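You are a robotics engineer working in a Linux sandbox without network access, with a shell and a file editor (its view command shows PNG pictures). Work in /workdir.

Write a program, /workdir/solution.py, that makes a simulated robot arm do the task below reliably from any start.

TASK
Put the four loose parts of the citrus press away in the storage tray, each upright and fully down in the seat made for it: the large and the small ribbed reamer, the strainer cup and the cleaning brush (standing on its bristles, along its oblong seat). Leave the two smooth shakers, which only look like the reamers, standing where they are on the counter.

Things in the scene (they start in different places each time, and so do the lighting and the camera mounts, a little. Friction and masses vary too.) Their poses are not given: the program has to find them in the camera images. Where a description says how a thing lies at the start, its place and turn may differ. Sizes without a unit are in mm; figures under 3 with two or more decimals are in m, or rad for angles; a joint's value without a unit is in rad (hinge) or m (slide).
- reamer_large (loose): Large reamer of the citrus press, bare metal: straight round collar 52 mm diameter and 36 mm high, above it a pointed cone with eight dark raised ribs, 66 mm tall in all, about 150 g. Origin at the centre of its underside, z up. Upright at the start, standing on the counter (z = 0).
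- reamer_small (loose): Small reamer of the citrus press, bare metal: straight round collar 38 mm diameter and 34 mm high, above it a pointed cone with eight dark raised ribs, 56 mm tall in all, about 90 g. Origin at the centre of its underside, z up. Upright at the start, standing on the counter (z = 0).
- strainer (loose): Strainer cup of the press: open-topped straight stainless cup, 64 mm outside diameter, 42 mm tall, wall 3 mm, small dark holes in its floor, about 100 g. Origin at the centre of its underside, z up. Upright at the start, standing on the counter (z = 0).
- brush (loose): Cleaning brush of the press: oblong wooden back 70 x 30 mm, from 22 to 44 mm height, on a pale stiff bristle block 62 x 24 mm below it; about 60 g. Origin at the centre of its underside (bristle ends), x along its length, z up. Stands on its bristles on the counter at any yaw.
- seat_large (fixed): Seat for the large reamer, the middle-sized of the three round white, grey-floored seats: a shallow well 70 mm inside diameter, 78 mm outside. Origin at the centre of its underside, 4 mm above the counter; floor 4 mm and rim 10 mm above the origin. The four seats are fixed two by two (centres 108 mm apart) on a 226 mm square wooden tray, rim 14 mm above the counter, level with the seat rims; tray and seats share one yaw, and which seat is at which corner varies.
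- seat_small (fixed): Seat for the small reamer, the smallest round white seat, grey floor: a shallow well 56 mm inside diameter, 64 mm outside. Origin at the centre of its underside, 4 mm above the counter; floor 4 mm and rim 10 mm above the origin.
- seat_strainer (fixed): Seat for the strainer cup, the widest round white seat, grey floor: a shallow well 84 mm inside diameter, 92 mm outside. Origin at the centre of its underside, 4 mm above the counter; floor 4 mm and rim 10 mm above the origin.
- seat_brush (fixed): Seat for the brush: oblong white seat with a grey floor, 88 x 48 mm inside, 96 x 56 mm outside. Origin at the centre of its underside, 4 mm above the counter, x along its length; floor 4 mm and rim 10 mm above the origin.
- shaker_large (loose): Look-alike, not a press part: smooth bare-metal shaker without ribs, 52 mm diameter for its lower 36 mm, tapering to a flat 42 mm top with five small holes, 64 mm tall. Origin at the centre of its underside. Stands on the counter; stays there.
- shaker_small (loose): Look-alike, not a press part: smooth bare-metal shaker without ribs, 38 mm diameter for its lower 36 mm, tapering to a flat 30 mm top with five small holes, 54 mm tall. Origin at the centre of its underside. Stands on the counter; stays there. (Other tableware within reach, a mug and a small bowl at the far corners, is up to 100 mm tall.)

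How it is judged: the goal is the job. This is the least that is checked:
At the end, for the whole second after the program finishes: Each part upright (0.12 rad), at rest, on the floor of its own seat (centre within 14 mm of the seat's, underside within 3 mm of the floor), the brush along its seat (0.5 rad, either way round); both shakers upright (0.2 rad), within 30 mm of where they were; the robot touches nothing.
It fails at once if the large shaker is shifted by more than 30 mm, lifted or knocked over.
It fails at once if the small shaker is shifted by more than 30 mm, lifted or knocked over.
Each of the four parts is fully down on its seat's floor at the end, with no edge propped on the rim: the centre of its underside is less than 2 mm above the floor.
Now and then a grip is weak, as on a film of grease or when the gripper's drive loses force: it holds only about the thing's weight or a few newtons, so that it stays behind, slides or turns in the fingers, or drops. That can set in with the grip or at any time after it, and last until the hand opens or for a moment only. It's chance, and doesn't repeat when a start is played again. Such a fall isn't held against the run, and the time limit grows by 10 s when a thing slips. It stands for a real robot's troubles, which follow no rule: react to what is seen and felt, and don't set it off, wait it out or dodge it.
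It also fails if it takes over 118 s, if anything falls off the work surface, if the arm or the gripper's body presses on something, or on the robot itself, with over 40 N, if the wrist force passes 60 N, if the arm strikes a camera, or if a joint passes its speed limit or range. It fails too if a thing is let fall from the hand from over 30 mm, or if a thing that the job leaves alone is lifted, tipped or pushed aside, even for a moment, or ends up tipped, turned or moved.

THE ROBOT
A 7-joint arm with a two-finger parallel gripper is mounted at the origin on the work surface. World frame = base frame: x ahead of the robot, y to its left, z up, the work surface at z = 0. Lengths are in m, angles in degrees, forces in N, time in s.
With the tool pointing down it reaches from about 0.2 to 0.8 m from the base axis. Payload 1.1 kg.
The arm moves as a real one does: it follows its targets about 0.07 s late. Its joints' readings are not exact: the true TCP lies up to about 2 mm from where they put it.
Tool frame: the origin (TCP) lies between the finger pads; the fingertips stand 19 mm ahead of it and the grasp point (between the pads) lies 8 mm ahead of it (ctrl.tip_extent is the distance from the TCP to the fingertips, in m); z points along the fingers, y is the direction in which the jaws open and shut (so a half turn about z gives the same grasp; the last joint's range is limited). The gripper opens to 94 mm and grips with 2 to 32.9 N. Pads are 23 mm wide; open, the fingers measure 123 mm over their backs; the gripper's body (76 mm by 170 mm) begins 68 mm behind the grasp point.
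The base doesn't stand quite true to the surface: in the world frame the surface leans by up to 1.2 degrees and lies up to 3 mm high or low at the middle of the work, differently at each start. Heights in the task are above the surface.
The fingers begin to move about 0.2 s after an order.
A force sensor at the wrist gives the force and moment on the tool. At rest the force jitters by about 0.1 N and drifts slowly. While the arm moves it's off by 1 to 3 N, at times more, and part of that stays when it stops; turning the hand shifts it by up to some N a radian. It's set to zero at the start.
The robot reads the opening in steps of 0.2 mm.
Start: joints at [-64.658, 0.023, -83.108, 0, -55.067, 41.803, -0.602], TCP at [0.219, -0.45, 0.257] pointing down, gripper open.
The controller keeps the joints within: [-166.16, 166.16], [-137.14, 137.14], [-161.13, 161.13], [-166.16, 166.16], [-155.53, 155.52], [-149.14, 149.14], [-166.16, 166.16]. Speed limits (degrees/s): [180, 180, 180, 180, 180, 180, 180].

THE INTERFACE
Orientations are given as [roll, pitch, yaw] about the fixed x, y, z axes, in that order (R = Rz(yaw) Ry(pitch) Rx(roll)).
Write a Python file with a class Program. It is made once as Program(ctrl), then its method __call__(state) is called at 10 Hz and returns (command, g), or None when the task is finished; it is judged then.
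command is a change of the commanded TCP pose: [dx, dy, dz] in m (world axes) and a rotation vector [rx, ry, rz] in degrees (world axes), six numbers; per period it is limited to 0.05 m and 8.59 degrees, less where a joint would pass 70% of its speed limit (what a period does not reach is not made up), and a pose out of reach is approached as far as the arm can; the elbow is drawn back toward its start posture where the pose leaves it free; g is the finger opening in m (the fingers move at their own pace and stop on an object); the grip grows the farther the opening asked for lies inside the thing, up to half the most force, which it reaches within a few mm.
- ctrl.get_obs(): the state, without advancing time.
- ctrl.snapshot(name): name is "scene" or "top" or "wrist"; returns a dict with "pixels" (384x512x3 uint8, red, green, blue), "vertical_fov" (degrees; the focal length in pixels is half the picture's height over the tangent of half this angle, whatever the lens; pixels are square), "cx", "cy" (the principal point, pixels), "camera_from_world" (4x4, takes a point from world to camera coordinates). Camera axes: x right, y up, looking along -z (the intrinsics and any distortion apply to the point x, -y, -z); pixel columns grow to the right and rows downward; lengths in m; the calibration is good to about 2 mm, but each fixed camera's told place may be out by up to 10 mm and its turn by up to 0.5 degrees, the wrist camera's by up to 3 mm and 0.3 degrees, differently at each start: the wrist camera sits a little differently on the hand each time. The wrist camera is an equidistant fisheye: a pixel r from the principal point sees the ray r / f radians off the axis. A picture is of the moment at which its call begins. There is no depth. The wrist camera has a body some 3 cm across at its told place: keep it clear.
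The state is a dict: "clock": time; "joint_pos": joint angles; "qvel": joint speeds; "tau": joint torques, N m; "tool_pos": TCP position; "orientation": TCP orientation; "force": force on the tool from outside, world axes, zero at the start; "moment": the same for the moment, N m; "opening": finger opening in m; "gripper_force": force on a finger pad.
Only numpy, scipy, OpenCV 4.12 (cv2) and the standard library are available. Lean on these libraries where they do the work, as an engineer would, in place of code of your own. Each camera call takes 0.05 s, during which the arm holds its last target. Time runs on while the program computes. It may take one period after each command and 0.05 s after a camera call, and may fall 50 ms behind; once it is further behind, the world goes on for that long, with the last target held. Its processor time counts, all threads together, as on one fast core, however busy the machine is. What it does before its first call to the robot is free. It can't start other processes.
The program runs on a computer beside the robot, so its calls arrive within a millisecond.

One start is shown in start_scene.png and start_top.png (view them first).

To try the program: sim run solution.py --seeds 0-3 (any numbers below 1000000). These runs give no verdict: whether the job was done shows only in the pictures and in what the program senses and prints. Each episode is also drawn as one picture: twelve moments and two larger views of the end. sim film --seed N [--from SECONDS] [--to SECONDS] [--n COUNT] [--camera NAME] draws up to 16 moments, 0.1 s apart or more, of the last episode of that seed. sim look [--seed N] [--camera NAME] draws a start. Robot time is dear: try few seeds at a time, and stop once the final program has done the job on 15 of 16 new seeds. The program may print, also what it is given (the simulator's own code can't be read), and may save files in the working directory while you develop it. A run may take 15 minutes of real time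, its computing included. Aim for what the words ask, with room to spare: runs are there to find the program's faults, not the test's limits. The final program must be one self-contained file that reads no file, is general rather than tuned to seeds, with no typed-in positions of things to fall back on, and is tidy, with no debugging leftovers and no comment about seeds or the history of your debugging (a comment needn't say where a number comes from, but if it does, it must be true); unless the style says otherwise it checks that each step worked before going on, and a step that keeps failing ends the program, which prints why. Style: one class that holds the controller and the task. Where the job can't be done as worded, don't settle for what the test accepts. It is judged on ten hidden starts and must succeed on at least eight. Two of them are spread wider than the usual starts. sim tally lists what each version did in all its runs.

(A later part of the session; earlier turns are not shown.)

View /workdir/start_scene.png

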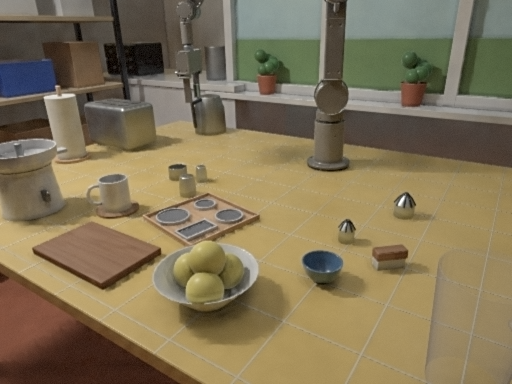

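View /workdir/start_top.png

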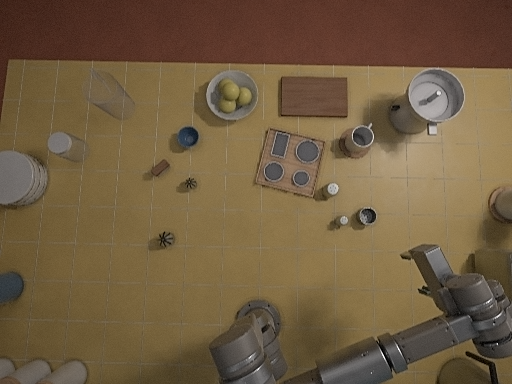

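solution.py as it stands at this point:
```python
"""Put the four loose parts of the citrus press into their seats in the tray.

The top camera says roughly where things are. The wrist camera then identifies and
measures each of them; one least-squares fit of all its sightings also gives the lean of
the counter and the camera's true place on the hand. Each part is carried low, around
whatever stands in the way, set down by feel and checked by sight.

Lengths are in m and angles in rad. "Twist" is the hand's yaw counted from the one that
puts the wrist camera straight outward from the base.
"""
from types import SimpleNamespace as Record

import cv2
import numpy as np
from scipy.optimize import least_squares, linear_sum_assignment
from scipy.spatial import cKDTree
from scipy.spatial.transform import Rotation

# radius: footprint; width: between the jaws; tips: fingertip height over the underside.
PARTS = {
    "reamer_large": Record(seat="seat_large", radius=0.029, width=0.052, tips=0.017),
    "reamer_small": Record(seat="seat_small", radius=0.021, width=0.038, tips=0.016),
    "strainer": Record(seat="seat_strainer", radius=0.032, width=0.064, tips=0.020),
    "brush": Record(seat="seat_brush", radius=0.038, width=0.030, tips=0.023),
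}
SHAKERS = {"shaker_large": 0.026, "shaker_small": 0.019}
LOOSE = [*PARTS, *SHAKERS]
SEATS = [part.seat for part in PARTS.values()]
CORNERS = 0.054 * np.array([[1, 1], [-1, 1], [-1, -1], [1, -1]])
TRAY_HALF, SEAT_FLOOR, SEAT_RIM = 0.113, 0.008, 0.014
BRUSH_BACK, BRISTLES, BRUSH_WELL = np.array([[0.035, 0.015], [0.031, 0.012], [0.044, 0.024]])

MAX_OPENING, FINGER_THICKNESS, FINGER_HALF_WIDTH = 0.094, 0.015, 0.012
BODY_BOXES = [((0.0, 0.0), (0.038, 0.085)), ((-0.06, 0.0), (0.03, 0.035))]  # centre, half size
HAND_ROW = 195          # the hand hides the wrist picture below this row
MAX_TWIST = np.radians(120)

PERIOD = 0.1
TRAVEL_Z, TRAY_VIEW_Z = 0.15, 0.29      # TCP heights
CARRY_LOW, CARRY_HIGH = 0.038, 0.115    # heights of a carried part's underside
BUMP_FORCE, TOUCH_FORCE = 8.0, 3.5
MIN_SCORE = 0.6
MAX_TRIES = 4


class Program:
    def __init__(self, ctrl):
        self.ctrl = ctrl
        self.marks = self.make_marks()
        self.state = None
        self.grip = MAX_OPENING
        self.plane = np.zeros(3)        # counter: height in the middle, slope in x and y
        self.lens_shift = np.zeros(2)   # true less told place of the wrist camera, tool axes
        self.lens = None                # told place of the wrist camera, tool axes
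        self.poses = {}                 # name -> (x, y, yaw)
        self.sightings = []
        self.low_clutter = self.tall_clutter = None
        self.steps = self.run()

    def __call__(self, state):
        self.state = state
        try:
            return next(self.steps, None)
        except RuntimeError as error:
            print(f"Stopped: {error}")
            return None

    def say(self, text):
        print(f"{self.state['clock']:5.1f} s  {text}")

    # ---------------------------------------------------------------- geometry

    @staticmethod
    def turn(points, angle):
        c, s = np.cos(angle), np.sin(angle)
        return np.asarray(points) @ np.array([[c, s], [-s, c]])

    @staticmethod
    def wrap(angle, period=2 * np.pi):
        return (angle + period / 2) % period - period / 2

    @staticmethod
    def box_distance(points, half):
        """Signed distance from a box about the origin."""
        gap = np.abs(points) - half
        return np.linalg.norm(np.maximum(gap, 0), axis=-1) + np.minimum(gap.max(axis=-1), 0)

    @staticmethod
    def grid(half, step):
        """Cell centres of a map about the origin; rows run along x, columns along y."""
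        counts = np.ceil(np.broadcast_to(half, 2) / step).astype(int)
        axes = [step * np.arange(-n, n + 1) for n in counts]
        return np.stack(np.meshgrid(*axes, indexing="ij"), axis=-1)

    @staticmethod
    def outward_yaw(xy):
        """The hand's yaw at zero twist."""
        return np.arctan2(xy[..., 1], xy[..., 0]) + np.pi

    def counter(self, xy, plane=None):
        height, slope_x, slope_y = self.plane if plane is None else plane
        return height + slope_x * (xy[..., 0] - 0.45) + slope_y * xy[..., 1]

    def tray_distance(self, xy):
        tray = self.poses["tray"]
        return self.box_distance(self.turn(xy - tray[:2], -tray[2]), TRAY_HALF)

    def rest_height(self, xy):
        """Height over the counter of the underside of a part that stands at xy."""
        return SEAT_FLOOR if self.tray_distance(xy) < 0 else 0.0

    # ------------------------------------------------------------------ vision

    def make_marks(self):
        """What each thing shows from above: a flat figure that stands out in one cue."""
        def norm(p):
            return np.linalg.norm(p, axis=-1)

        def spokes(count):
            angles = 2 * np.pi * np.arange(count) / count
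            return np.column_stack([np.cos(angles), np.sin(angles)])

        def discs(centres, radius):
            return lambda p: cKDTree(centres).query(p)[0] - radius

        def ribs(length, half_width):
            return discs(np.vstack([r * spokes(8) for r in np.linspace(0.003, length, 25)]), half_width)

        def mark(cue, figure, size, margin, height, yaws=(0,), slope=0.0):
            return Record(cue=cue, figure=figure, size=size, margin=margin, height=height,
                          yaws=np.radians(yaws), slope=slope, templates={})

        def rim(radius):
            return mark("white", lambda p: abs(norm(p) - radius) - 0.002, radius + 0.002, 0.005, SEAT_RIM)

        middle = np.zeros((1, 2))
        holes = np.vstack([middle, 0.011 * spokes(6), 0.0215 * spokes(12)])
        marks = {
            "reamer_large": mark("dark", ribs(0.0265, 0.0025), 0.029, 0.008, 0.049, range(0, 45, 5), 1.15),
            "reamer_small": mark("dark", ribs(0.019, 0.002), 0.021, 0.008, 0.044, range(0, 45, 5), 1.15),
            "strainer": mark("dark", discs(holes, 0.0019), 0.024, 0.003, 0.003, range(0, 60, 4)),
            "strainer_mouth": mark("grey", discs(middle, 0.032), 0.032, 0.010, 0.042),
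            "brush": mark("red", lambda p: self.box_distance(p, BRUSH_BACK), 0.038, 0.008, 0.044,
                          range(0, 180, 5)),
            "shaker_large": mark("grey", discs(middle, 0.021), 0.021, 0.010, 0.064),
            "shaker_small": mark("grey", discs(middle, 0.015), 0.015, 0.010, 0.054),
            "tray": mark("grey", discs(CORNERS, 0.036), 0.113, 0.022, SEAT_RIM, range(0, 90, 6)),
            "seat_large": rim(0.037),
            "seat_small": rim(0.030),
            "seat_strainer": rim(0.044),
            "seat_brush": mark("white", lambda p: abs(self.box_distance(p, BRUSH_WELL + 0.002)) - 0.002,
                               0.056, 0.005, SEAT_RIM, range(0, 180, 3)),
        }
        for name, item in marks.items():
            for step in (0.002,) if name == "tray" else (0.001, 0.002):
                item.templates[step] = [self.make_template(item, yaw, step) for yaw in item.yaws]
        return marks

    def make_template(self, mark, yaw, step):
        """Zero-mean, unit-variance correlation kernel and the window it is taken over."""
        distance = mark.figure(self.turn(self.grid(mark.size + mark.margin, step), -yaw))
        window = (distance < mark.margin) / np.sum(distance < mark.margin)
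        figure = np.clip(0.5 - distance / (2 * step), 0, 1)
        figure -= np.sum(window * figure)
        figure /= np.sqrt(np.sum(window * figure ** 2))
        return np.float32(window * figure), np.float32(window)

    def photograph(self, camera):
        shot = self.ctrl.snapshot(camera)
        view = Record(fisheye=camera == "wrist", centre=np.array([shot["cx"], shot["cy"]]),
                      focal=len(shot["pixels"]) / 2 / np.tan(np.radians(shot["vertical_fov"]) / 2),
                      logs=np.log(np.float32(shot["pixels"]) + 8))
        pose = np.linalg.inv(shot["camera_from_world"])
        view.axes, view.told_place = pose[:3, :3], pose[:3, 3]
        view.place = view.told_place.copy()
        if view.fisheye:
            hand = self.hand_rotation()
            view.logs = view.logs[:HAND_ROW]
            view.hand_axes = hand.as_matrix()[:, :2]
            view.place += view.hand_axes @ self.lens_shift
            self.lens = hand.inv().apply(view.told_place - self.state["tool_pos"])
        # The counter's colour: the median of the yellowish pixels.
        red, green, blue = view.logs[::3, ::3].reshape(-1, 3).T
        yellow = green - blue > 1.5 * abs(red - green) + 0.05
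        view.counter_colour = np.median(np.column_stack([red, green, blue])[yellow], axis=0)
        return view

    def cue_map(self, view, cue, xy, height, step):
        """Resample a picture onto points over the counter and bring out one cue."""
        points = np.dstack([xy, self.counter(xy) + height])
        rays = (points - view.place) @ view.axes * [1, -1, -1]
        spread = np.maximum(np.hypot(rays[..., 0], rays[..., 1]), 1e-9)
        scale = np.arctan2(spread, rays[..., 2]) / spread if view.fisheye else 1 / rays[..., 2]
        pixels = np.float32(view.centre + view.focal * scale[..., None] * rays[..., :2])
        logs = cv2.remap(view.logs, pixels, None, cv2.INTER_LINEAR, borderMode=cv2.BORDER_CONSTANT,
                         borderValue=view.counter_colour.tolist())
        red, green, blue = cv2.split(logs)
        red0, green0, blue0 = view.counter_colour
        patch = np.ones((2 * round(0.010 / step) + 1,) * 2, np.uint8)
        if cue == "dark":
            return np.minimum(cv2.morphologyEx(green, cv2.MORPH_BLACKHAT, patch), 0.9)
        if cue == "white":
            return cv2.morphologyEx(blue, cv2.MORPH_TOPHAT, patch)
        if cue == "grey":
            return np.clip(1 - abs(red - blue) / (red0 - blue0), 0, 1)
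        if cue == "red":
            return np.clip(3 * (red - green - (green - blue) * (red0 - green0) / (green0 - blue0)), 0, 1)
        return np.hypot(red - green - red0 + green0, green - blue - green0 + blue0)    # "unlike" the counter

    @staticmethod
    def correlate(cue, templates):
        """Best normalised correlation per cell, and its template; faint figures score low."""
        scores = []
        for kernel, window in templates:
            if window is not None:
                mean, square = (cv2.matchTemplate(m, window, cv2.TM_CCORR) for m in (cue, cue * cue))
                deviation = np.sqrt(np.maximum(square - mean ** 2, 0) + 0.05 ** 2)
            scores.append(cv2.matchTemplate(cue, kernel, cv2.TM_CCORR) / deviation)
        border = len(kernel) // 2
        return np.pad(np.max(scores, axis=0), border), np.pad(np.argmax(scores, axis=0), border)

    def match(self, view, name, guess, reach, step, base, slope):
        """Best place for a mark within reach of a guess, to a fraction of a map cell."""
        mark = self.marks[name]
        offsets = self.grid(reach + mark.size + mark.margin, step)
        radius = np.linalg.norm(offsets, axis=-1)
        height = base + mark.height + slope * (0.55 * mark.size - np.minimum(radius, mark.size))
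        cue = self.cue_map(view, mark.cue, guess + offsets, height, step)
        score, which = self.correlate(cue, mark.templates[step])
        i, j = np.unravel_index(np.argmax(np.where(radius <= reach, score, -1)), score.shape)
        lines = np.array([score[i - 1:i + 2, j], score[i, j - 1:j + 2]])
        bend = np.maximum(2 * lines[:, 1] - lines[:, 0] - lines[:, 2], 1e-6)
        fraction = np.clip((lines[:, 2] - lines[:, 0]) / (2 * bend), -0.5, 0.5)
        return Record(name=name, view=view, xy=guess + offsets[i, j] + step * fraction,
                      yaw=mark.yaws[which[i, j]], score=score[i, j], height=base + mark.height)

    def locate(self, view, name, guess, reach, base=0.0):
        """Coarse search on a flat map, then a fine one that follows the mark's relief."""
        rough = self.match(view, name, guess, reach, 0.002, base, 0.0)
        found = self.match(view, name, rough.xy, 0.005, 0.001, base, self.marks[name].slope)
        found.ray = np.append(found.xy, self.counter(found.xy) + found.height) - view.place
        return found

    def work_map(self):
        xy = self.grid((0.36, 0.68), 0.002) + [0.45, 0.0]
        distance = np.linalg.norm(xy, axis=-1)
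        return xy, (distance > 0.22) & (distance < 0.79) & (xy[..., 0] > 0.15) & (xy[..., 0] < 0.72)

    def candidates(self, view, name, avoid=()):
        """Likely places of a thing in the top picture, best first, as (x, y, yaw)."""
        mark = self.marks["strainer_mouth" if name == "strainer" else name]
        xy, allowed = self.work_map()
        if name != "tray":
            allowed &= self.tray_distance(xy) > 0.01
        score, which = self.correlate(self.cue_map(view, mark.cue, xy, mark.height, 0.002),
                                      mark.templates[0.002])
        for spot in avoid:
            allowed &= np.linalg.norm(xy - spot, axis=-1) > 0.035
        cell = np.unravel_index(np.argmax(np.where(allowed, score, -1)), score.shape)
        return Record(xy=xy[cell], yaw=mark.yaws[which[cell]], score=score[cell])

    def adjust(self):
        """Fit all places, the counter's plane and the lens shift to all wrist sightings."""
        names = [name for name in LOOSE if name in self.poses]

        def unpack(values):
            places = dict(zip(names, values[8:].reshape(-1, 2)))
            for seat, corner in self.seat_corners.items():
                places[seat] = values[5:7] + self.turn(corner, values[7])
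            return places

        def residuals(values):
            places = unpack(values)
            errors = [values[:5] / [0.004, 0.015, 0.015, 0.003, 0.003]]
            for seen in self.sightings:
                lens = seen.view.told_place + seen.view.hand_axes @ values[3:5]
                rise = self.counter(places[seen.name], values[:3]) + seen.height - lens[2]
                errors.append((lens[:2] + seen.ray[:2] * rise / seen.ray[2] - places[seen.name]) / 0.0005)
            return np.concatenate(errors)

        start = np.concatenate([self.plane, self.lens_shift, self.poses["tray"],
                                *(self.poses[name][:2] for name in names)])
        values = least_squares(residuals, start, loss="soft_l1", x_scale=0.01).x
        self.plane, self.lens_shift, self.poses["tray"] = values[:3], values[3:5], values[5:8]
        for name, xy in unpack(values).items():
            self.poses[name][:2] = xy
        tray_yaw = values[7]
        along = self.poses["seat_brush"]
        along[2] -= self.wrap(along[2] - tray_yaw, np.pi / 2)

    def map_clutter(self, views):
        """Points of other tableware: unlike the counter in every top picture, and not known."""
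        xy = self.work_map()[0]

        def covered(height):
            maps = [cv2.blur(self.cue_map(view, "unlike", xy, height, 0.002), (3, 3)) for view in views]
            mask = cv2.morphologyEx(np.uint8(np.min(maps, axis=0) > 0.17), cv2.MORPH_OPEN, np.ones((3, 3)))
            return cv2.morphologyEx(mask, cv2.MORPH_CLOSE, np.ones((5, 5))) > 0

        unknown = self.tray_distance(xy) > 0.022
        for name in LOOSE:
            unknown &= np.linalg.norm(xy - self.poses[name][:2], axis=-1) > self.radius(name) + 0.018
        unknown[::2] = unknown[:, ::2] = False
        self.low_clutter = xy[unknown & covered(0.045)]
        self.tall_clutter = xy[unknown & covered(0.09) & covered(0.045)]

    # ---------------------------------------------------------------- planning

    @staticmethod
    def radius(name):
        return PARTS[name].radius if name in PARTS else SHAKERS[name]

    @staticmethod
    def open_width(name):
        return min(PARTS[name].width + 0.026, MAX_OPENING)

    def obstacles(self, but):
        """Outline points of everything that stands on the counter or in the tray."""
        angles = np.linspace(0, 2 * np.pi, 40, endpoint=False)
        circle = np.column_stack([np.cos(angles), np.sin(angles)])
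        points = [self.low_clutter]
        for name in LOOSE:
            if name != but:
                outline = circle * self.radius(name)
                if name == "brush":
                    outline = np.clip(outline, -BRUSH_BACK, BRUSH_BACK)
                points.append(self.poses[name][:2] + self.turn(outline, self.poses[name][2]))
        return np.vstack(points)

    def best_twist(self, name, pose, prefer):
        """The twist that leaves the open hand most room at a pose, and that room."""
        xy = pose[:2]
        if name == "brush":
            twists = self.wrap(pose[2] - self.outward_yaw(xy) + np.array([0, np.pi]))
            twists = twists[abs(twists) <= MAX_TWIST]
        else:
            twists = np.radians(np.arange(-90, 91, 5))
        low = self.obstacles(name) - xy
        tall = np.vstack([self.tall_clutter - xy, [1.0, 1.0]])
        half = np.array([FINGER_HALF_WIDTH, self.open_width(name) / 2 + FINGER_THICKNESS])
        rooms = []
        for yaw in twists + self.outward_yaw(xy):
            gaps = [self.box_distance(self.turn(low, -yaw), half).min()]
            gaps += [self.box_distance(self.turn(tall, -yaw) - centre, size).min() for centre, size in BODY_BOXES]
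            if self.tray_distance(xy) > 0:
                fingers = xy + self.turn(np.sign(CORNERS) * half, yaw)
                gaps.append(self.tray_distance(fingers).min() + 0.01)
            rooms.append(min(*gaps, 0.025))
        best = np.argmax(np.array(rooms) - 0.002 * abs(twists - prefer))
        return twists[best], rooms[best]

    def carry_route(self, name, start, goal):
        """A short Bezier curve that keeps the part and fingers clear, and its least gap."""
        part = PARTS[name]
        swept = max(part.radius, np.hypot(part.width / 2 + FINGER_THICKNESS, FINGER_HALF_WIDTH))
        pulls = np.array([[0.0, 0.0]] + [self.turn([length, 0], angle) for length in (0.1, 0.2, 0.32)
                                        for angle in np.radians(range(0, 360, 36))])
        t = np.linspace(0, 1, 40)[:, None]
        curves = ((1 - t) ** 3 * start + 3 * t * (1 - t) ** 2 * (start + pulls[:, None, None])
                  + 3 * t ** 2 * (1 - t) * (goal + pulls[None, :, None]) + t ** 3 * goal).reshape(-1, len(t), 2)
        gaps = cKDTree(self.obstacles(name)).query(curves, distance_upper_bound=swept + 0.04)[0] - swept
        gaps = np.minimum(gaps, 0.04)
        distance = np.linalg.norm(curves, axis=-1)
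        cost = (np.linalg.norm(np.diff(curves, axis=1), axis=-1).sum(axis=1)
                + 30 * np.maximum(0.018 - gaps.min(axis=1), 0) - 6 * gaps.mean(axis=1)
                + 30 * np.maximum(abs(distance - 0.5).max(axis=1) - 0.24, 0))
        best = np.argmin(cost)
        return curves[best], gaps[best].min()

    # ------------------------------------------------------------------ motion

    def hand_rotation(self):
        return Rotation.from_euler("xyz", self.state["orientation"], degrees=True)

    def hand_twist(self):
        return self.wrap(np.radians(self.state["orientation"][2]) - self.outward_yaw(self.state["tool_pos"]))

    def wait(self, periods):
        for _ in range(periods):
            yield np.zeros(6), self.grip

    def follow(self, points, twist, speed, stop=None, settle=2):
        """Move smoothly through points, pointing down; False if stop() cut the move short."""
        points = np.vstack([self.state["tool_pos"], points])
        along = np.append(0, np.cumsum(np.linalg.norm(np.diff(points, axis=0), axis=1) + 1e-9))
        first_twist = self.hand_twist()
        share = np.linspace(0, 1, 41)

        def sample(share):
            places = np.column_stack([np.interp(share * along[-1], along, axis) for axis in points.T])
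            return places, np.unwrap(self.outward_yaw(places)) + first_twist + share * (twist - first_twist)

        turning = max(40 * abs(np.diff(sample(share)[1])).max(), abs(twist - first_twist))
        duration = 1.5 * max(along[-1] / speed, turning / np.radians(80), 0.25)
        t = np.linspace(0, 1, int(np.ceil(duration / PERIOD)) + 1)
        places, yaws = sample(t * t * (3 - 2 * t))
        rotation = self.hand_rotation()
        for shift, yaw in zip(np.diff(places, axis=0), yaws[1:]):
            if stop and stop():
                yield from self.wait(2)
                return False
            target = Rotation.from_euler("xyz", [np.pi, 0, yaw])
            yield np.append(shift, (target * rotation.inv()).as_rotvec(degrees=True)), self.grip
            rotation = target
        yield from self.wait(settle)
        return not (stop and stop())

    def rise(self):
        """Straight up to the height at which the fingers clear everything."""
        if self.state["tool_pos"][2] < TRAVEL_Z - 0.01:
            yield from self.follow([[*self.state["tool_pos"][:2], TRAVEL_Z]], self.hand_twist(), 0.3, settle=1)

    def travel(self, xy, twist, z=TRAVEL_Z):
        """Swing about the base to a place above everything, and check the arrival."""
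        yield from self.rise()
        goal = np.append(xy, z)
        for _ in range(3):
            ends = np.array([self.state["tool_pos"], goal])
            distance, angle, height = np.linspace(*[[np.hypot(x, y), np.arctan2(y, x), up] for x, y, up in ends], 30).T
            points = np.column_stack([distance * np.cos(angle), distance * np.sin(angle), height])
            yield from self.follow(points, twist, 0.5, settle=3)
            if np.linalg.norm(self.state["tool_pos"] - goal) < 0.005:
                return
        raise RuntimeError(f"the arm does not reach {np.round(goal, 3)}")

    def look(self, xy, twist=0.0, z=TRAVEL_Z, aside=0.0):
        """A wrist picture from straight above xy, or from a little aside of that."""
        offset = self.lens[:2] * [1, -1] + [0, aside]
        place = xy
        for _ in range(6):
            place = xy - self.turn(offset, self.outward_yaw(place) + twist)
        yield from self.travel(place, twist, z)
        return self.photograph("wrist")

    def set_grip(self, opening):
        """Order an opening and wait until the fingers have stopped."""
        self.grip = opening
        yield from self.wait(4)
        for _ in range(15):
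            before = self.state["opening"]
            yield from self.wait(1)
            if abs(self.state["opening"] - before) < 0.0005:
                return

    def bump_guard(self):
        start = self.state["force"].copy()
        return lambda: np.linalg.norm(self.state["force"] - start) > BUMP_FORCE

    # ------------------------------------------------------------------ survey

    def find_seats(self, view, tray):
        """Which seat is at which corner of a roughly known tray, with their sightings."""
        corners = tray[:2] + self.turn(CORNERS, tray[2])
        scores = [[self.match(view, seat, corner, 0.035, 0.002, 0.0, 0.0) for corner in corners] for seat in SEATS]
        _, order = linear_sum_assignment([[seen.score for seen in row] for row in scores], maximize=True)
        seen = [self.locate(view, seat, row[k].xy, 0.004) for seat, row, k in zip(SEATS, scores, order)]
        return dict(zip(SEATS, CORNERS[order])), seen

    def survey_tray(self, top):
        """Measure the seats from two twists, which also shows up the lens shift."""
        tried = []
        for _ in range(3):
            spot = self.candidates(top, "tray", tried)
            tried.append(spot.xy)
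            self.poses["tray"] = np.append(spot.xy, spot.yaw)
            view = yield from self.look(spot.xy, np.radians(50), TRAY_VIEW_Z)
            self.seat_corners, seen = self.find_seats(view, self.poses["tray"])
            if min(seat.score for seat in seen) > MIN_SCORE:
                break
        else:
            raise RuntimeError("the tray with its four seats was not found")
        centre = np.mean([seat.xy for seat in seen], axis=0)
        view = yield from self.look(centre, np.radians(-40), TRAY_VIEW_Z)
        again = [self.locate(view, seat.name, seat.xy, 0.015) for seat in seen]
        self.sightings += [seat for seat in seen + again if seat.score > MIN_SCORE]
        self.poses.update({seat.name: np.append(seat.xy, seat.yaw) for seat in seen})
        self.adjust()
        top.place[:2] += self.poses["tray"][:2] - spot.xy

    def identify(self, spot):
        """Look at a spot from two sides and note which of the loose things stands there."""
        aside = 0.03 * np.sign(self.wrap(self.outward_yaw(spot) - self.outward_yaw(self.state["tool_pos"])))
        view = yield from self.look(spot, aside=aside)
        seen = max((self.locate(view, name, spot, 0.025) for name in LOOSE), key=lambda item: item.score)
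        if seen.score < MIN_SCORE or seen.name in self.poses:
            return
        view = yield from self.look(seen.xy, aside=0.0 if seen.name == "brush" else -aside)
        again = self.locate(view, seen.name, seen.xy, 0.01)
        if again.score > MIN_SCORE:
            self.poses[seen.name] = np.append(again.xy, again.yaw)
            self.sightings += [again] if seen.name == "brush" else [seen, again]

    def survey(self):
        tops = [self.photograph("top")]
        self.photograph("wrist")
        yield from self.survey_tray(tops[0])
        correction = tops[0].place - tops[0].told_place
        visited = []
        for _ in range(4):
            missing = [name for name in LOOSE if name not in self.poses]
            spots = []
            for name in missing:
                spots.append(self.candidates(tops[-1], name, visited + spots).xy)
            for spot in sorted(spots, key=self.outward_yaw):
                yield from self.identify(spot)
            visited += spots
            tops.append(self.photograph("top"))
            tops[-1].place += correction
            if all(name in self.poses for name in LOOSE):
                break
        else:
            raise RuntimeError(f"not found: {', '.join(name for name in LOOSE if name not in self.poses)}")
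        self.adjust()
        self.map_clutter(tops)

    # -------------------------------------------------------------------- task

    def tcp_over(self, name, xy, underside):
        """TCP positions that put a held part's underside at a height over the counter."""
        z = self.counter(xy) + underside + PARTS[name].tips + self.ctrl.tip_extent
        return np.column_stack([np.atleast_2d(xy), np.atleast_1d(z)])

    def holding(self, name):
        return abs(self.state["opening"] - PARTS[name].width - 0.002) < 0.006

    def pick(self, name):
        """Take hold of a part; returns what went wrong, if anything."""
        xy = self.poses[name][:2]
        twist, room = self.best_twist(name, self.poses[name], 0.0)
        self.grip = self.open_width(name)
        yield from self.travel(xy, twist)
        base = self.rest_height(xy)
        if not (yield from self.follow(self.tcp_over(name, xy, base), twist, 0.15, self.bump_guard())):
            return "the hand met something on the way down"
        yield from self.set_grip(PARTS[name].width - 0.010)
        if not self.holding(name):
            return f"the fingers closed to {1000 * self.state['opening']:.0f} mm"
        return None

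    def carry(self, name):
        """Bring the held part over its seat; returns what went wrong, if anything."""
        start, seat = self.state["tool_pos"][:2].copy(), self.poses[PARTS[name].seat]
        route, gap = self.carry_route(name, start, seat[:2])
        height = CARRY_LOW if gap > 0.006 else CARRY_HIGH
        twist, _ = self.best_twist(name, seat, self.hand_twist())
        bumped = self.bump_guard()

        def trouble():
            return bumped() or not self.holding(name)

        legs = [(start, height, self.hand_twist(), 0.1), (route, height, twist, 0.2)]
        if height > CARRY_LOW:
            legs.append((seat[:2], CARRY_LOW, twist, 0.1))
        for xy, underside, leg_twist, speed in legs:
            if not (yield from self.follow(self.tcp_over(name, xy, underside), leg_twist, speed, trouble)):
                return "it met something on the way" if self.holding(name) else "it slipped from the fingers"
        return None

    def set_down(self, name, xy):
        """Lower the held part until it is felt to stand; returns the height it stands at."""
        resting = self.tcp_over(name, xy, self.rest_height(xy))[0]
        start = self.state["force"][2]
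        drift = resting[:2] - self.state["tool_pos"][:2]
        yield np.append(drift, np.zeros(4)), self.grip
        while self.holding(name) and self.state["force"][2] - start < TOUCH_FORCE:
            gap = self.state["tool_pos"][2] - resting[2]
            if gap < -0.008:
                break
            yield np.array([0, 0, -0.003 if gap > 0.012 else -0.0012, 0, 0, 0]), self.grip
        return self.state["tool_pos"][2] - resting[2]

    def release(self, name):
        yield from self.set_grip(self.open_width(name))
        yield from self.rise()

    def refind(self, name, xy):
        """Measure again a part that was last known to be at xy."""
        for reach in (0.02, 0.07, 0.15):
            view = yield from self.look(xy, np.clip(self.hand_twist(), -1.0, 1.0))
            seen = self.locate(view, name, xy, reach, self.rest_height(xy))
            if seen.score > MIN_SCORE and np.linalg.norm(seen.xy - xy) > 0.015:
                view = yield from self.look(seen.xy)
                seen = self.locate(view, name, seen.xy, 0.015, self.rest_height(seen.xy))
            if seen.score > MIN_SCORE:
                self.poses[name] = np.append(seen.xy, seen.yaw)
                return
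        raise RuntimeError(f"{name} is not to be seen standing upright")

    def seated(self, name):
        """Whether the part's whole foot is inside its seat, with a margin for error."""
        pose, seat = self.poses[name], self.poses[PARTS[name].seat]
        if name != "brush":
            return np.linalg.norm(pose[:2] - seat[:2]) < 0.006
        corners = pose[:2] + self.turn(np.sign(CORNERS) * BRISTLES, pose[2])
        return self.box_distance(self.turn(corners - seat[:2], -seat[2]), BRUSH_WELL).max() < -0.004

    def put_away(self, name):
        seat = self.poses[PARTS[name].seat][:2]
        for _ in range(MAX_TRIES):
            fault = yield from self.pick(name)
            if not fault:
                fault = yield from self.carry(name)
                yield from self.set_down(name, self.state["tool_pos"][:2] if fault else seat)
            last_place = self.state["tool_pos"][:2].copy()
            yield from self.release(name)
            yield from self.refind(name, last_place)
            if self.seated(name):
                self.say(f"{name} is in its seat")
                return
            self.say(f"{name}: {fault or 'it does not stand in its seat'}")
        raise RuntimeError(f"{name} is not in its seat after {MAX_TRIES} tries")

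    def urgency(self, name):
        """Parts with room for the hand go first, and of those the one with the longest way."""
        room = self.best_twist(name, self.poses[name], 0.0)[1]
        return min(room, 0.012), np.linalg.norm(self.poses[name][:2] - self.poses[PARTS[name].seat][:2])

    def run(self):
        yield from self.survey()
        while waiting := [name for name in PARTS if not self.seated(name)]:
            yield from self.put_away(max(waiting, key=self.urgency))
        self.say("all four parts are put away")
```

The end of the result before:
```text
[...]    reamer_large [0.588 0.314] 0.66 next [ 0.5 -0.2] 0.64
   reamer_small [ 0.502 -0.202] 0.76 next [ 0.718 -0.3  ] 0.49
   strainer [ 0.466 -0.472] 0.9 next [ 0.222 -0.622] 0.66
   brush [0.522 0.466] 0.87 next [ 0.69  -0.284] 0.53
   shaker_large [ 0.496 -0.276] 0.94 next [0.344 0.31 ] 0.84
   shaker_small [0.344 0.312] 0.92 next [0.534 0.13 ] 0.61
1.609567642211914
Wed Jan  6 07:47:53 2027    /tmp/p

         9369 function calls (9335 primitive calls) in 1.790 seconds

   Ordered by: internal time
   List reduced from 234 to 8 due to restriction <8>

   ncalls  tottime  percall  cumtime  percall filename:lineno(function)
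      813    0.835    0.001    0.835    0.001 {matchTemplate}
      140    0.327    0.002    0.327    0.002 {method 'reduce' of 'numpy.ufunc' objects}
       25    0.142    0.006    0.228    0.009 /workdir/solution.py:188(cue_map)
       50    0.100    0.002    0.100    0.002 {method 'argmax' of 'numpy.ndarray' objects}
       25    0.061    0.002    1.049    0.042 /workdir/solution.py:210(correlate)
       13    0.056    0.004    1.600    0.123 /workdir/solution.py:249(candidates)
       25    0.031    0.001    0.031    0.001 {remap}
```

```bash
cd /workdir; cat > ed.py <<'E'
class Ed:
    def __enter__(s): s.s=open('solution.py').read(); return s
    def __call__(s,a,b):
        assert s.s.count(a)==1,(s.s.count(a),a); s.s=s.s.replace(a,b)
    def __exit__(s,t,*a):
        if t is None: open('solution.py','w').write(s.s)
E
python3 - <<'E'
from ed import Ed
with Ed() as rep:
    rep('''            if window is not None:
                mean, square = (cv2.matchTemplate(m, window, cv2.TM_CCORR) for m in (cue, cue * cue))
                deviation = np.sqrt(np.maximum(square - mean ** 2, 0) + 0.05 ** 2)
''','''            mean, square = (cv2.matchTemplate(m, window, cv2.TM_CCORR) for m in (cue, cue * cue))
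            deviation = np.sqrt(np.maximum(square - mean ** 2, 0) + 0.05 ** 2)
''')
    rep("MIN_SCORE = 0.6\n",'MIN_SCORE = {"dark": 0.6, "white": 0.6, "red": 0.6, "grey": 0.8}\n')
    rep('''score=score[i, j], height=base + mark.height)''','''score=score[i, j], height=base + mark.height,
                      good=score[i, j] > MIN_SCORE[mark.cue])''')
    rep("if min(seat.score for seat in seen) > MIN_SCORE:","if all(seat.good for seat in seen):")
    rep("if seat.score > MIN_SCORE]","if seat.good]")
    rep("if seen.score < MIN_SCORE or","if not seen.good or")
    rep("if again.score > MIN_SCORE:","if again.good:")
    rep("if seen.score > MIN_SCORE and","if seen.good and")
    rep("if seen.score > MIN_SCORE:","if seen.good:")
E
cat > devtail.py <<'E'

import pickle, zlib
_Base = Program
class Program(_Base):
    def __init__(s, ctrl):
        s.log=[]; s.tr=[]; s.ev=[]
        class W:
            tip_extent=ctrl.tip_extent
            def get_obs(w): return ctrl.get_obs()
            def snapshot(w,n):
                d=ctrl.snapshot(n); s.log.append((n,s.state,d)); return d
        super().__init__(W())
    def __call__(s, st):
        r=super().__call__(st); s.tr.append((st,r))
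        if r is None or (st['clock']>116 and not hasattr(s,'dumped')):
            s.dumped=1
            k=int(s.log[0][2]['pixels'].sum())%100000; print('key',k)
            pickle.dump((s.log,s.tr,dict(poses=s.poses,plane=s.plane,shift=s.lens_shift,low=s.low_clutter,tall=s.tall_clutter,first=getattr(s,'first',None),routes=s.ev)),open(f'data/run_{k}.pkl','wb'))
        return r
    def survey(s):
        yield from super().survey()
        s.first={k:v.copy() for k,v in s.poses.items()}
        res=[]
        for q in s.sightings:
            lens=q.view.told_place+q.view.hand_axes@s.lens_shift; p=s.poses[q.name][:2]
            res.append(np.linalg.norm(lens[:2]+q.ray[:2]*(s.counter(p)+q.height-lens[2])/q.ray[2]-p))
        s.say(f'survey plane {np.round(s.plane*1e3,1)} shift {np.round(s.lens_shift*1e3,1)} maxres {max(res)*1e3:.1f} n {len(res)} minscore {min((round(float(q.score),2),q.name) for q in s.sightings)} tops {sum(l[0]=="top" for l in s.log)}')
    def carry_route(s,n,a,b):
        r=super().carry_route(n,a,b); s.ev.append(r[0]); s.note+=f' open {s.state["opening"]*1e3:.1f} F {s.state["gripper_force"]:.1f} gap {r[1]*1e3:.0f}'; return r
    def pick(s,n):
        t,r=s.best_twist(n,s.poses[n],0.0); s.note=f'  {n} tw {np.degrees(t):.0f} room {r*1e3:.0f}'
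        return (yield from super().pick(n))
    def set_down(s,n,xy):
        r=yield from super().set_down(n,xy); s.note+=f' touch {r*1e3:.1f}'; return r
    def locate(s,*a,**k):
        r=super().locate(*a,**k); s.last=r; return r
    def refind(s,n,xy):
        try: r=yield from super().refind(n,xy)
        finally: s.say(s.note+f' score {s.last.score:.2f} off {np.round(1e3*(s.poses[n][:2]-s.poses[PARTS[n].seat][:2]),1)}')
        return r
E
cat > dev.sh <<'E'
cat solution.py devtail.py > dev.py; sim run dev.py --seeds $1
E
sh dev.sh 1,4
```

```text
seed 1: ran (51.58 s, 2.63 s of it while the program computed)
  peaks (forces smoothed over 0.04 s; joint_speed as a share of its limit): {'wrist_N': 7.51, 'joint_speed': 0.44}
  printed:
     21.0 s  survey plane [ 0.8 -8.5 -0.4] shift [-1.8 -3.5] maxres 0.3 n 19 minscore (0.79, 'seat_large') tops 2
     34.9 s    strainer tw 0 room 25 open 64.2 F 16.4 gap 40 touch -1.1 score 0.82 off [ 1.1 -0.9]
     34.9 s  strainer is in its seat
     50.2 s    reamer_small tw -80 room 25 open 37.4 F 16.4 gap 33 touch -1.0 score 0.44 off [   7.  -419.5]
    Stopped: reamer_small is not to be seen standing upright
    key 57915
seed 4: ran (33.78 s, 2.58 s of it while the program computed)
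  peaks (forces smoothed over 0.04 s; joint_speed as a share of its limit): {'wrist_N': 7.76, 'joint_speed': 0.44}
  printed:
     18.8 s  survey plane [ 1.7 -6.9 -3.9] shift [-0.1 -1.5] maxres 0.3 n 19 minscore (0.81, 'strainer') tops 2
     32.4 s    reamer_small tw 5 room 25 open 37.4 F 16.4 gap 28 touch 2.5 score 0.53 off [ 64.4 448.7]
    Stopped: reamer_small is not to be seen standing upright
    key 92940
seed 1 drawn, picture: /workdir/pics/film_6_1.png
seed 4 drawn, picture: /workdir/pics/film_6_4.png
2 run
```

```bash
cd /workdir; cat > sh.py <<'E'
import pickle,sys,cv2,numpy as np
log,tr,info=pickle.load(open(f'data/run_{sys.argv[1]}.pkl','rb'))
t0=float(sys.argv[2]);t1=float(sys.argv[3]) if len(sys.argv)>3 else 999
I=[]
for n,st,d in log:
    if t0<=st['clock']<=t1:
        im=d['pixels'][...,::-1].copy();cv2.putText(im,f"{st['clock']:.1f}",(5,20),0,.6,(0,255,255),2);I.append(im)
I=I[:9]
if I:
  I+=[I[0]*0]*(-len(I)%3)
  cv2.imwrite('m.png',np.vstack([np.hstack(I[i:i+3]) for i in range(0,len(I),3)]))
if len(sys.argv)>4:
  for st,r in tr:
    if t0<=st['clock']<=t1: print(f"{st['clock']:.1f}",(st['tool_pos']*1e3).round(1),st['force'].round(1),round(st['opening']*1e3,1),round(st['gripper_force'],1),r and round(r[1]*1e3),(st['moment']).round(2))
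E
python3 sh.py 92940 20 40 v
```

View /workdir/m.png

View /workdir/pics/film_6_1.png

```text
20.0 [521.5 417.7 147. ] [2.  0.3 0.5] 64.0 0.0 64 [-0.   -0.04 -0.02]
20.1 [520.9 417.9 141.3] [1.5 0.7 0. ] 64.0 0.0 64 [-0.01 -0.03 -0.02]
20.2 [521.  418.3 133.7] [1.7 1.1 1.1] 64.0 0.0 64 [-0.   -0.04 -0.01]
20.3 [520.7 418.4 120.8] [1.  0.3 0.7] 64.0 0.0 64 [-0.01 -0.04 -0.01]
20.4 [519.9 418.1 104.7] [ 1.9 -0.1 -0.5] 64.0 0.0 64 [ 0.   -0.05 -0.02]
20.5 [519.4 417.9  88.8] [ 1.  -1.   0.3] 64.0 0.0 64 [-0.02 -0.03 -0.01]
20.6 [519.1 418.   74.2] [0.6 0.  0. ] 64.0 0.0 64 [-0.02 -0.03 -0.01]
20.7 [518.9 418.1  61.2] [ 0.6 -0.2  0.2] 64.0 0.0 64 [-0.01 -0.04 -0.01]
20.8 [518.8 418.2  50.3] [ 1.   0.  -0.1] 64.0 0.0 64 [-0.01 -0.04 -0.02]
20.9 [518.7 418.2  42.1] [ 0.2  0.  -0.5] 64.0 0.0 64 [-0.02 -0.02 -0.  ]
21.0 [518.6 418.3  37.4] [ 0.2  0.5 -0.1] 64.0 0.0 64 [-0.01 -0.02 -0.01]
21.1 [518.8 418.4  36.4] [0.5 0.4 0.4] 64.0 0.0 64 [-0.   -0.02 -0.01]
21.2 [518.9 418.5  36.4] [0.7 0.3 0.4] 64.0 0.0 28 [ 0.01 -0.03 -0.  ]
21.3 [518.9 418.5  36.4] [0.5 0.2 0.2] 64.0 0.0 28 [-0.01 -0.02 -0.01]
21.4 [519.  418.6  36.4] [0.7 0.2 0.4] 64.0 0.0 28 [-0.   -0.02  0.  ]
21.5 [519.1 418.6  36.4] [0.6 0.2 0.3] 51.5 0.0 28 [-0.   -0.01 -0.01]
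21.6 [519.2 418.6  36.4] [0.5 0.6 0.3] 37.4 16.5 28 [ 0.05  0.04 -0.01]
21.7 [519.2 418.6  36.4] [0.6 0.3 0.4] 37.4 16.4 28 [-0.01  0.03 -0.01]
21.8 [519.1 418.4  36.4] [0.8 0.8 1.1] 37.4 16.5 28 [ 0.07 -0.06 -0.01]
21.9 [517.  416.8  37.5] [ 0.6 -0.  -0.5] 37.4 16.4 28 [-0.04 -0.01 -0.01]
22.0 [516.3 416.2  41.5] [ 2.1  1.6 -1.7] 37.4 16.4 28 [-0.01 -0.03 -0.01]
22.1 [517.  416.8  51.5] [ 0.8  0.5 -1.6] 37.4 16.4 28 [-0.02 -0.03 -0.01]
22.2 [518.5 418.   63.1] [ 2.   1.1 -1.7] 37.4 16.4 28 [ 0.   -0.04 -0.01]
22.3 [519.3 418.6  70.9] [ 1.9  0.2 -1.3] 37.4 16.4 28 [ 0.01 -0.04 -0.01]
22.4 [519.3 418.6  73.1] [ 1.5  0.7 -0.9] 37.4 16.4 28 [-0.   -0.05 -0.02]
22.5 [519.1 418.5  73.1] [ 1.3  0.4 -1.2] 37.4 16.4 28 [ 0.   -0.04 -0.02]
22.6 [518.8 418.9  73. ] [ 1.2  0.2 -1.1] 37.4 16.4 28 [-0.01 -0.03 -0.02]
22.7 [518.4 419.5  73.8] [ 0.9  0.2 -0.9] 37.4 16.4 28 [-0.01 -0.02 -0.01]
22.8 [518.1 419.3  75.8] [ 1.3  0.1 -0.9] 37.4 16.4 28 [ 0.01 -0.07 -0.01]
22.9 [513.5 417.8  75. ] [ 1.6 -0.4 -1.5] 37.4 16.4 28 [-0.02 -0.05 -0.01]
23.0 [506.4 417.3  73.8] [ 1.5  0.6 -0.8] 37.4 16.4 28 [-0.01 -0.06 -0.02]
23.1 [498.3 417.3  73.3] [ 1.1  0.3 -1.3] 37.4 16.4 28 [-0.01 -0.03 -0.01]
23.2 [489.3 417.1  73.1] [ 1.2  1.3 -0.3] 37.4 16.4 28 [-0.01 -0.04 -0.02]
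23.3 [479.2 416.3  73.1] [ 1.5  0.4 -2. ] 37.4 16.4 28 [-0.02 -0.04 -0.  ]
23.4 [468.2 415.2  73.1] [ 1.6  0.6 -1. ] 37.4 16.4 28 [-0.01 -0.05 -0.02]
23.5 [456.4 413.4  73.2] [ 1.1  0.8 -1.9] 37.4 16.4 28 [-0.01 -0.05 -0.01]
23.6 [443.7 410.9  73.3] [ 1.5  0.2 -1.9] 37.4 16.4 28 [-0.   -0.04 -0.02]
23.7 [430.  407.8  73.5] [ 2.2 -0.3 -0. ] 37.4 16.4 28 [-0.01 -0.03 -0.01]
23.8 [415.8 403.5  73.6] [2.7 0.1 0.2] 37.4 16.4 28 [-0.01 -0.05 -0.02]
23.9 [401.3 397.9  73.8] [ 1.2 -0.8 -2.5] 37.4 16.4 28 [-0.01 -0.04 -0.01]
24.0 [386.6 390.8  74. ] [ 2.7  1.5 -0.5] 37.4 16.4 28 [-0.01 -0.04 -0.03]
24.1 [372.1 382.   74.1] [ 1.8  0.9 -0.5] 37.4 16.4 28 [ 0.   -0.04 -0.02]
24.2 [358.  371.3  74.3] [ 1.5  0.9 -1.7] 37.4 16.4 28 [ 0.01 -0.03 -0.02]
24.3 [344.9 358.9  74.5] [ 1.4  0.4 -1.8] 37.4 16.4 28 [-0.01 -0.04 -0.02]
24.4 [332.  345.7  74.7] [ 2.2  0.1 -2.2] 37.4 16.4 28 [-0.01 -0.03 -0.01]
24.5 [320.7 331.   74.8] [ 0.3  1.2 -1.8] 37.4 16.4 28 [ 0.01 -0.03 -0.01]
24.6 [312.8 313.7  74.9] [ 0.5  0.7 -2. ] 37.4 16.4 28 [-0.   -0.03 -0.02]
24.7 [307.5 295.1  75.1] [ 2.7  1.1 -1.7] 37.4 16.4 28 [-0.01 -0.03 -0.02]
24.8 [304.3 275.7  75.2] [ 1.3 -0.8 -1.1] 37.4 16.4 28 [-0.03 -0.02 -0.01]
24.9 [303.1 256.   75.3] [ 1.1 -2.  -1.1] 37.4 16.4 28 [-0.02 -0.02 -0.02]
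25.0 [303.8 236.3  75.3] [ 1.6 -2.1 -3. ] 37.4 16.4 28 [-0.01 -0.03 -0.02]
25.1 [306.  216.6  75.4] [ 1.8  0.9 -1.1] 37.4 16.4 28 [-0.01 -0.04 -0.02]
25.2 [309.6 197.3  75.5] [ 2.   0.9 -0.3] 37.4 16.4 28 [-0.02 -0.02  0.  ]
25.3 [314.5 178.4  75.5] [ 1.9 -0.5 -2.7] 37.4 16.4 28 [-0.03 -0.03 -0.02]
25.4 [320.4 160.   75.5] [ 1.6 -0.  -2.3] 37.4 16.4 28 [-0.02 -0.03 -0.01]
25.5 [327.2 142.1  75.5] [ 0.7 -1.9 -1.9] 37.4 16.4 28 [-0.03 -0.03 -0.01]
25.6 [334.1 124.8  75.5] [ 0.2  0.2 -2.8] 37.4 16.4 28 [-0.01 -0.03 -0.01]
25.7 [339.7 107.7  74.9] [-0.7 -0.2 -1.1] 37.4 16.4 28 [-0.03 -0.02 -0.02]
25.8 [346.4  91.8  73.8] [ 1.4 -1.2 -2.4] 37.4 16.4 28 [-0.02 -0.02 -0.01]
25.9 [355.4  77.2  73.9] [ 1.1 -0.7 -1.2] 37.4 16.4 28 [ 0.   -0.02 -0.  ]
26.0 [364.5  63.6  74. ] [ 1.9 -0.6 -0.2] 37.4 16.4 28 [-0.02 -0.02 -0.01]
26.1 [373.7  50.9  74. ] [ 0.2  0.7 -0.8] 37.4 16.4 28 [-0.02 -0.02 -0.02]
26.2 [383.   39.1  74. ] [ 0.2  0.2 -1.1] 37.4 16.4 28 [-0.02 -0.02 -0.01]
26.3 [392.4  28.   74.2] [-1.8 -0.  -2.6] 37.4 16.4 28 [ 0.    0.01 -0.  ]
26.4 [403.4  16.8  74.7] [ 0.9  0.6 -0. ] 37.4 16.4 28 [-0.   -0.03 -0.01]
26.5 [413.3   6.3  74.8] [ 1.1 -0.5 -1.7] 37.4 16.4 28 [-0.04 -0.03 -0.01]
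26.6 [421.9  -2.7  74.6] [ 1.3  0.2 -1.3] 37.4 16.4 28 [-0.02 -0.02 -0.01]
26.7 [429.7 -10.2  74.5] [ 0.9 -0.2 -0.9] 37.4 16.4 28 [-0.02 -0.03 -0.01]
26.8 [436.5 -16.4  74.5] [ 1.4 -0.1 -0.9] 37.4 16.4 28 [-0.01 -0.02 -0.02]
26.9 [442.5 -21.4  74.5] [ 0.6  0.  -0.9] 37.4 16.4 28 [-0.02 -0.02 -0.01]
27.0 [447.4 -25.3  74.6] [ 1.   0.2 -0.9] 37.4 16.4 28 [-0.01 -0.02  0.  ]
27.1 [451.3 -28.2  74.6] [ 0.6  0.7 -1.5] 37.4 16.4 28 [-0.   -0.05 -0.01]
27.2 [454.  -30.2  74.6] [ 0.9  0.2 -0.7] 37.4 16.4 28 [-0.   -0.03 -0.  ]
27.3 [455.4 -31.3  74.6] [ 1.4  0.1 -1. ] 37.4 16.4 28 [-0.02 -0.03 -0.01]
27.4 [455.8 -31.6  74.7] [ 1.2  0.2 -0.8] 37.4 16.4 28 [-0.01 -0.04 -0.01]
27.5 [455.7 -31.6  74.6] [ 0.9  0.2 -0.7] 37.4 16.4 28 [-0.   -0.03 -0.  ]
27.6 [455.7 -31.6  74.6] [ 0.9  0.2 -0.6] 37.4 16.4 28 [ 0.   -0.02 -0.  ]
27.7 [456.2 -31.6  74.3] [ 1.  -0.1 -0.7] 37.4 16.4 28 [-0.01 -0.04 -0.01]
27.8 [457.2 -31.7  72.6] [ 0.8 -0.4 -0.4] 37.4 16.4 28 [-0.02 -0.02 -0.  ]
27.9 [459.1 -31.8  70.7] [ 0.9  0.1 -0. ] 37.4 16.4 28 [-0.02 -0.04 -0.01]
28.0 [458.8 -31.8  67.3] [ 0.7 -0.6 -1.5] 37.4 16.4 28 [-0.03 -0.03 -0.02]
28.1 [457.4 -31.7  63. ] [ 0.6  0.6 -1.1] 37.4 16.4 28 [-0.01 -0.   -0.  ]
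28.2 [456.7 -31.6  59.2] [ 0.5  0.1 -1. ] 37.4 16.4 28 [-0.02 -0.02 -0.01]
28.3 [456.3 -31.6  55.9] [ 0.9 -1.1 -1. ] 37.4 16.4 28 [-0.02 -0.02 -0.01]
28.4 [456.  -31.6  53.2] [ 1.2 -0.1 -0.6] 37.4 16.4 28 [-0.03 -0.03 -0.01]
28.5 [456.  -31.6  52. ] [ 0.8 -0.3 -1.2] 37.4 16.4 28 [-0.03 -0.01 -0.01]
28.6 [456.1 -31.6  50.9] [ 0.7 -0.2 -0.8] 37.4 16.4 28 [-0.02 -0.01 -0.01]
28.7 [456.1 -31.6  49.7] [ 1.  -0.6 -0.8] 37.4 16.4 28 [-0.01 -0.03 -0.01]
28.8 [456.  -31.6  48.4] [ 0.7 -0.2 -1. ] 37.4 16.4 28 [-0.04 -0.02 -0.01]
28.9 [456.  -31.6  47.3] [-0.4  0.7  4.4] 37.4 16.5 64 [ 0.05  0.14 -0.01]
29.0 [456.  -31.6  47.2] [-0.9  0.9  7.7] 37.4 16.5 64 [ 0.06  0.29 -0.02]
29.1 [456.1 -31.6  47.2] [-1.1  0.8  7.8] 37.4 16.5 64 [ 0.08  0.29 -0.02]
29.2 [456.4 -31.6  46.8] [ 0.5 -0.1  0.1] 50.1 0.0 64 [-0.01 -0.02  0.  ]
29.3 [456.2 -31.6  46.5] [ 0.6 -0.3 -0.2] 62.2 0.0 64 [-0.02 -0.02 -0.01]
29.4 [456.2 -31.6  46.4] [ 0.6 -0.1 -0.2] 63.8 0.0 64 [-0.01 -0.01  0.  ]
29.5 [456.2 -31.6  46.4] [ 0.6 -0.2 -0.1] 64.0 0.0 64 [-0.02 -0.   -0.01]
29.6 [456.  -31.9  46.4] [ 1.3  0.2 -0.3] 64.0 0.0 64 [-0.02 -0.05 -0.01]
29.7 [450.5 -32.3  52.3] [ 0.5 -0.6 -1.5] 64.0 0.0 64 [-0.02  0.06 -0.02]
29.8 [451.7 -32.5  75.5] [ 1.5 -1.1 -0.3] 64.0 0.0 64 [-0.01 -0.02 -0.  ]
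29.9 [455.  -32.7 104.3] [ 2.1 -0.4  0.7] 64.0 0.0 64 [-0.02 -0.03 -0.01]
30.0 [455.9 -32.8 128.7] [ 0.8 -1.4  1.1] 64.0 0.0 64 [-0.   -0.04 -0.01]
30.1 [456.8 -32.9 145.3] [-0.3 -0.5  0.8] 64.0 0.0 64 [-0.01 -0.04 -0.02]
30.2 [456.7 -32.9 150.4] [1.2 0.2 0.3] 64.0 0.0 64 [-0.01 -0.04  0.  ]
30.3 [453.8 -32.7 151.6] [ 1.9  1.9 -1.1] 64.0 0.0 64 [ 0.01 -0.1  -0.01]
30.4 [438.6 -34.8 152.2] [ 2.9  0.2 -1.3] 64.0 0.0 64 [-0.01 -0.11 -0.01]
30.5 [412.2 -39.3 152.3] [ 0.  -1.4 -0.3] 64.0 0.0 64 [-0.02 -0.01  0.  ]
30.6 [390.7 -42.7 153.1] [ 0.  -0.1 -0.1] 64.0 0.0 64 [-0.01  0.05  0.01]
30.7 [383.4 -44.2 153.5] [0.3 0.3 0.5] 64.0 0.0 64 [-0.01  0.03 -0.01]
30.8 [383.6 -44.7 153.2] [0.7 0.2 0. ] 64.0 0.0 64 [-0.01 -0.01 -0.01]
30.9 [383.8 -45.  153.2] [ 1.2  0.  -0.1] 64.0 0.0 64 [-0.02 -0.03 -0.01]
31.1 [382.8 -45.4 151.3] [ 1.3  0.2 -0.4] 64.0 0.0 64 [-0.01 -0.03  0.  ]
31.2 [382.2 -45.9 149.5] [ 1.  -0.4  0.3] 64.0 0.0 64 [-0.02 -0.03 -0.01]
31.3 [381.  -46.4 148. ] [ 1.1 -0.5  0.1] 64.0 0.0 64 [-0.01 -0.03 -0.02]
31.4 [380.3 -46.8 146.8] [ 0.4 -0.3 -0.1] 64.0 0.0 64 [-0.02 -0.03 -0.01]
31.5 [380.1 -46.9 146.4] [ 0.7 -0.3 -0.1] 64.0 0.0 64 [-0.01 -0.01  0.  ]
31.6 [380.2 -46.9 146.4] [ 0.3 -0.5  0. ] 64.0 0.0 64 [-0.01  0.01 -0.01]
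31.7 [380.7 -47.  146.4] [ 0.7 -0.2  0.2] 64.0 0.0 64 [-0.02 -0.03 -0.  ]
31.8 [381.2 -47.1 145.9] [ 0.9 -0.1  0.4] 64.0 0.0 64 [-0.02 -0.02 -0.01]
31.9 [380.7 -47.  144.6] [ 0.7 -0.5  0.2] 64.0 0.0 64 [-0.02 -0.03 -0.01]
32.0 [380.7 -47.  144.6] [ 0.8 -0.4  0.1] 64.0 0.0 64 [-0.02  0.   -0.01]
32.1 [380.3 -47.  144.6] [ 0.3 -0.3 -0.7] 64.0 0.0 64 [-0.02 -0.01 -0.02]
32.2 [380.9 -47.  146.1] [ 0.7 -0.6 -0.2] 64.0 0.0 64 [-0.02 -0.02 -0.01]
32.3 [382.  -47.2 147.9] [ 1.2  0.  -0.4] 64.0 0.0 64 [ 0.   -0.02  0.01]
32.4 [382.6 -47.2 149. ] [ 0.7  0.  -0.4] 64.0 0.0 None [-0.01 -0.01 -0.  ]
```

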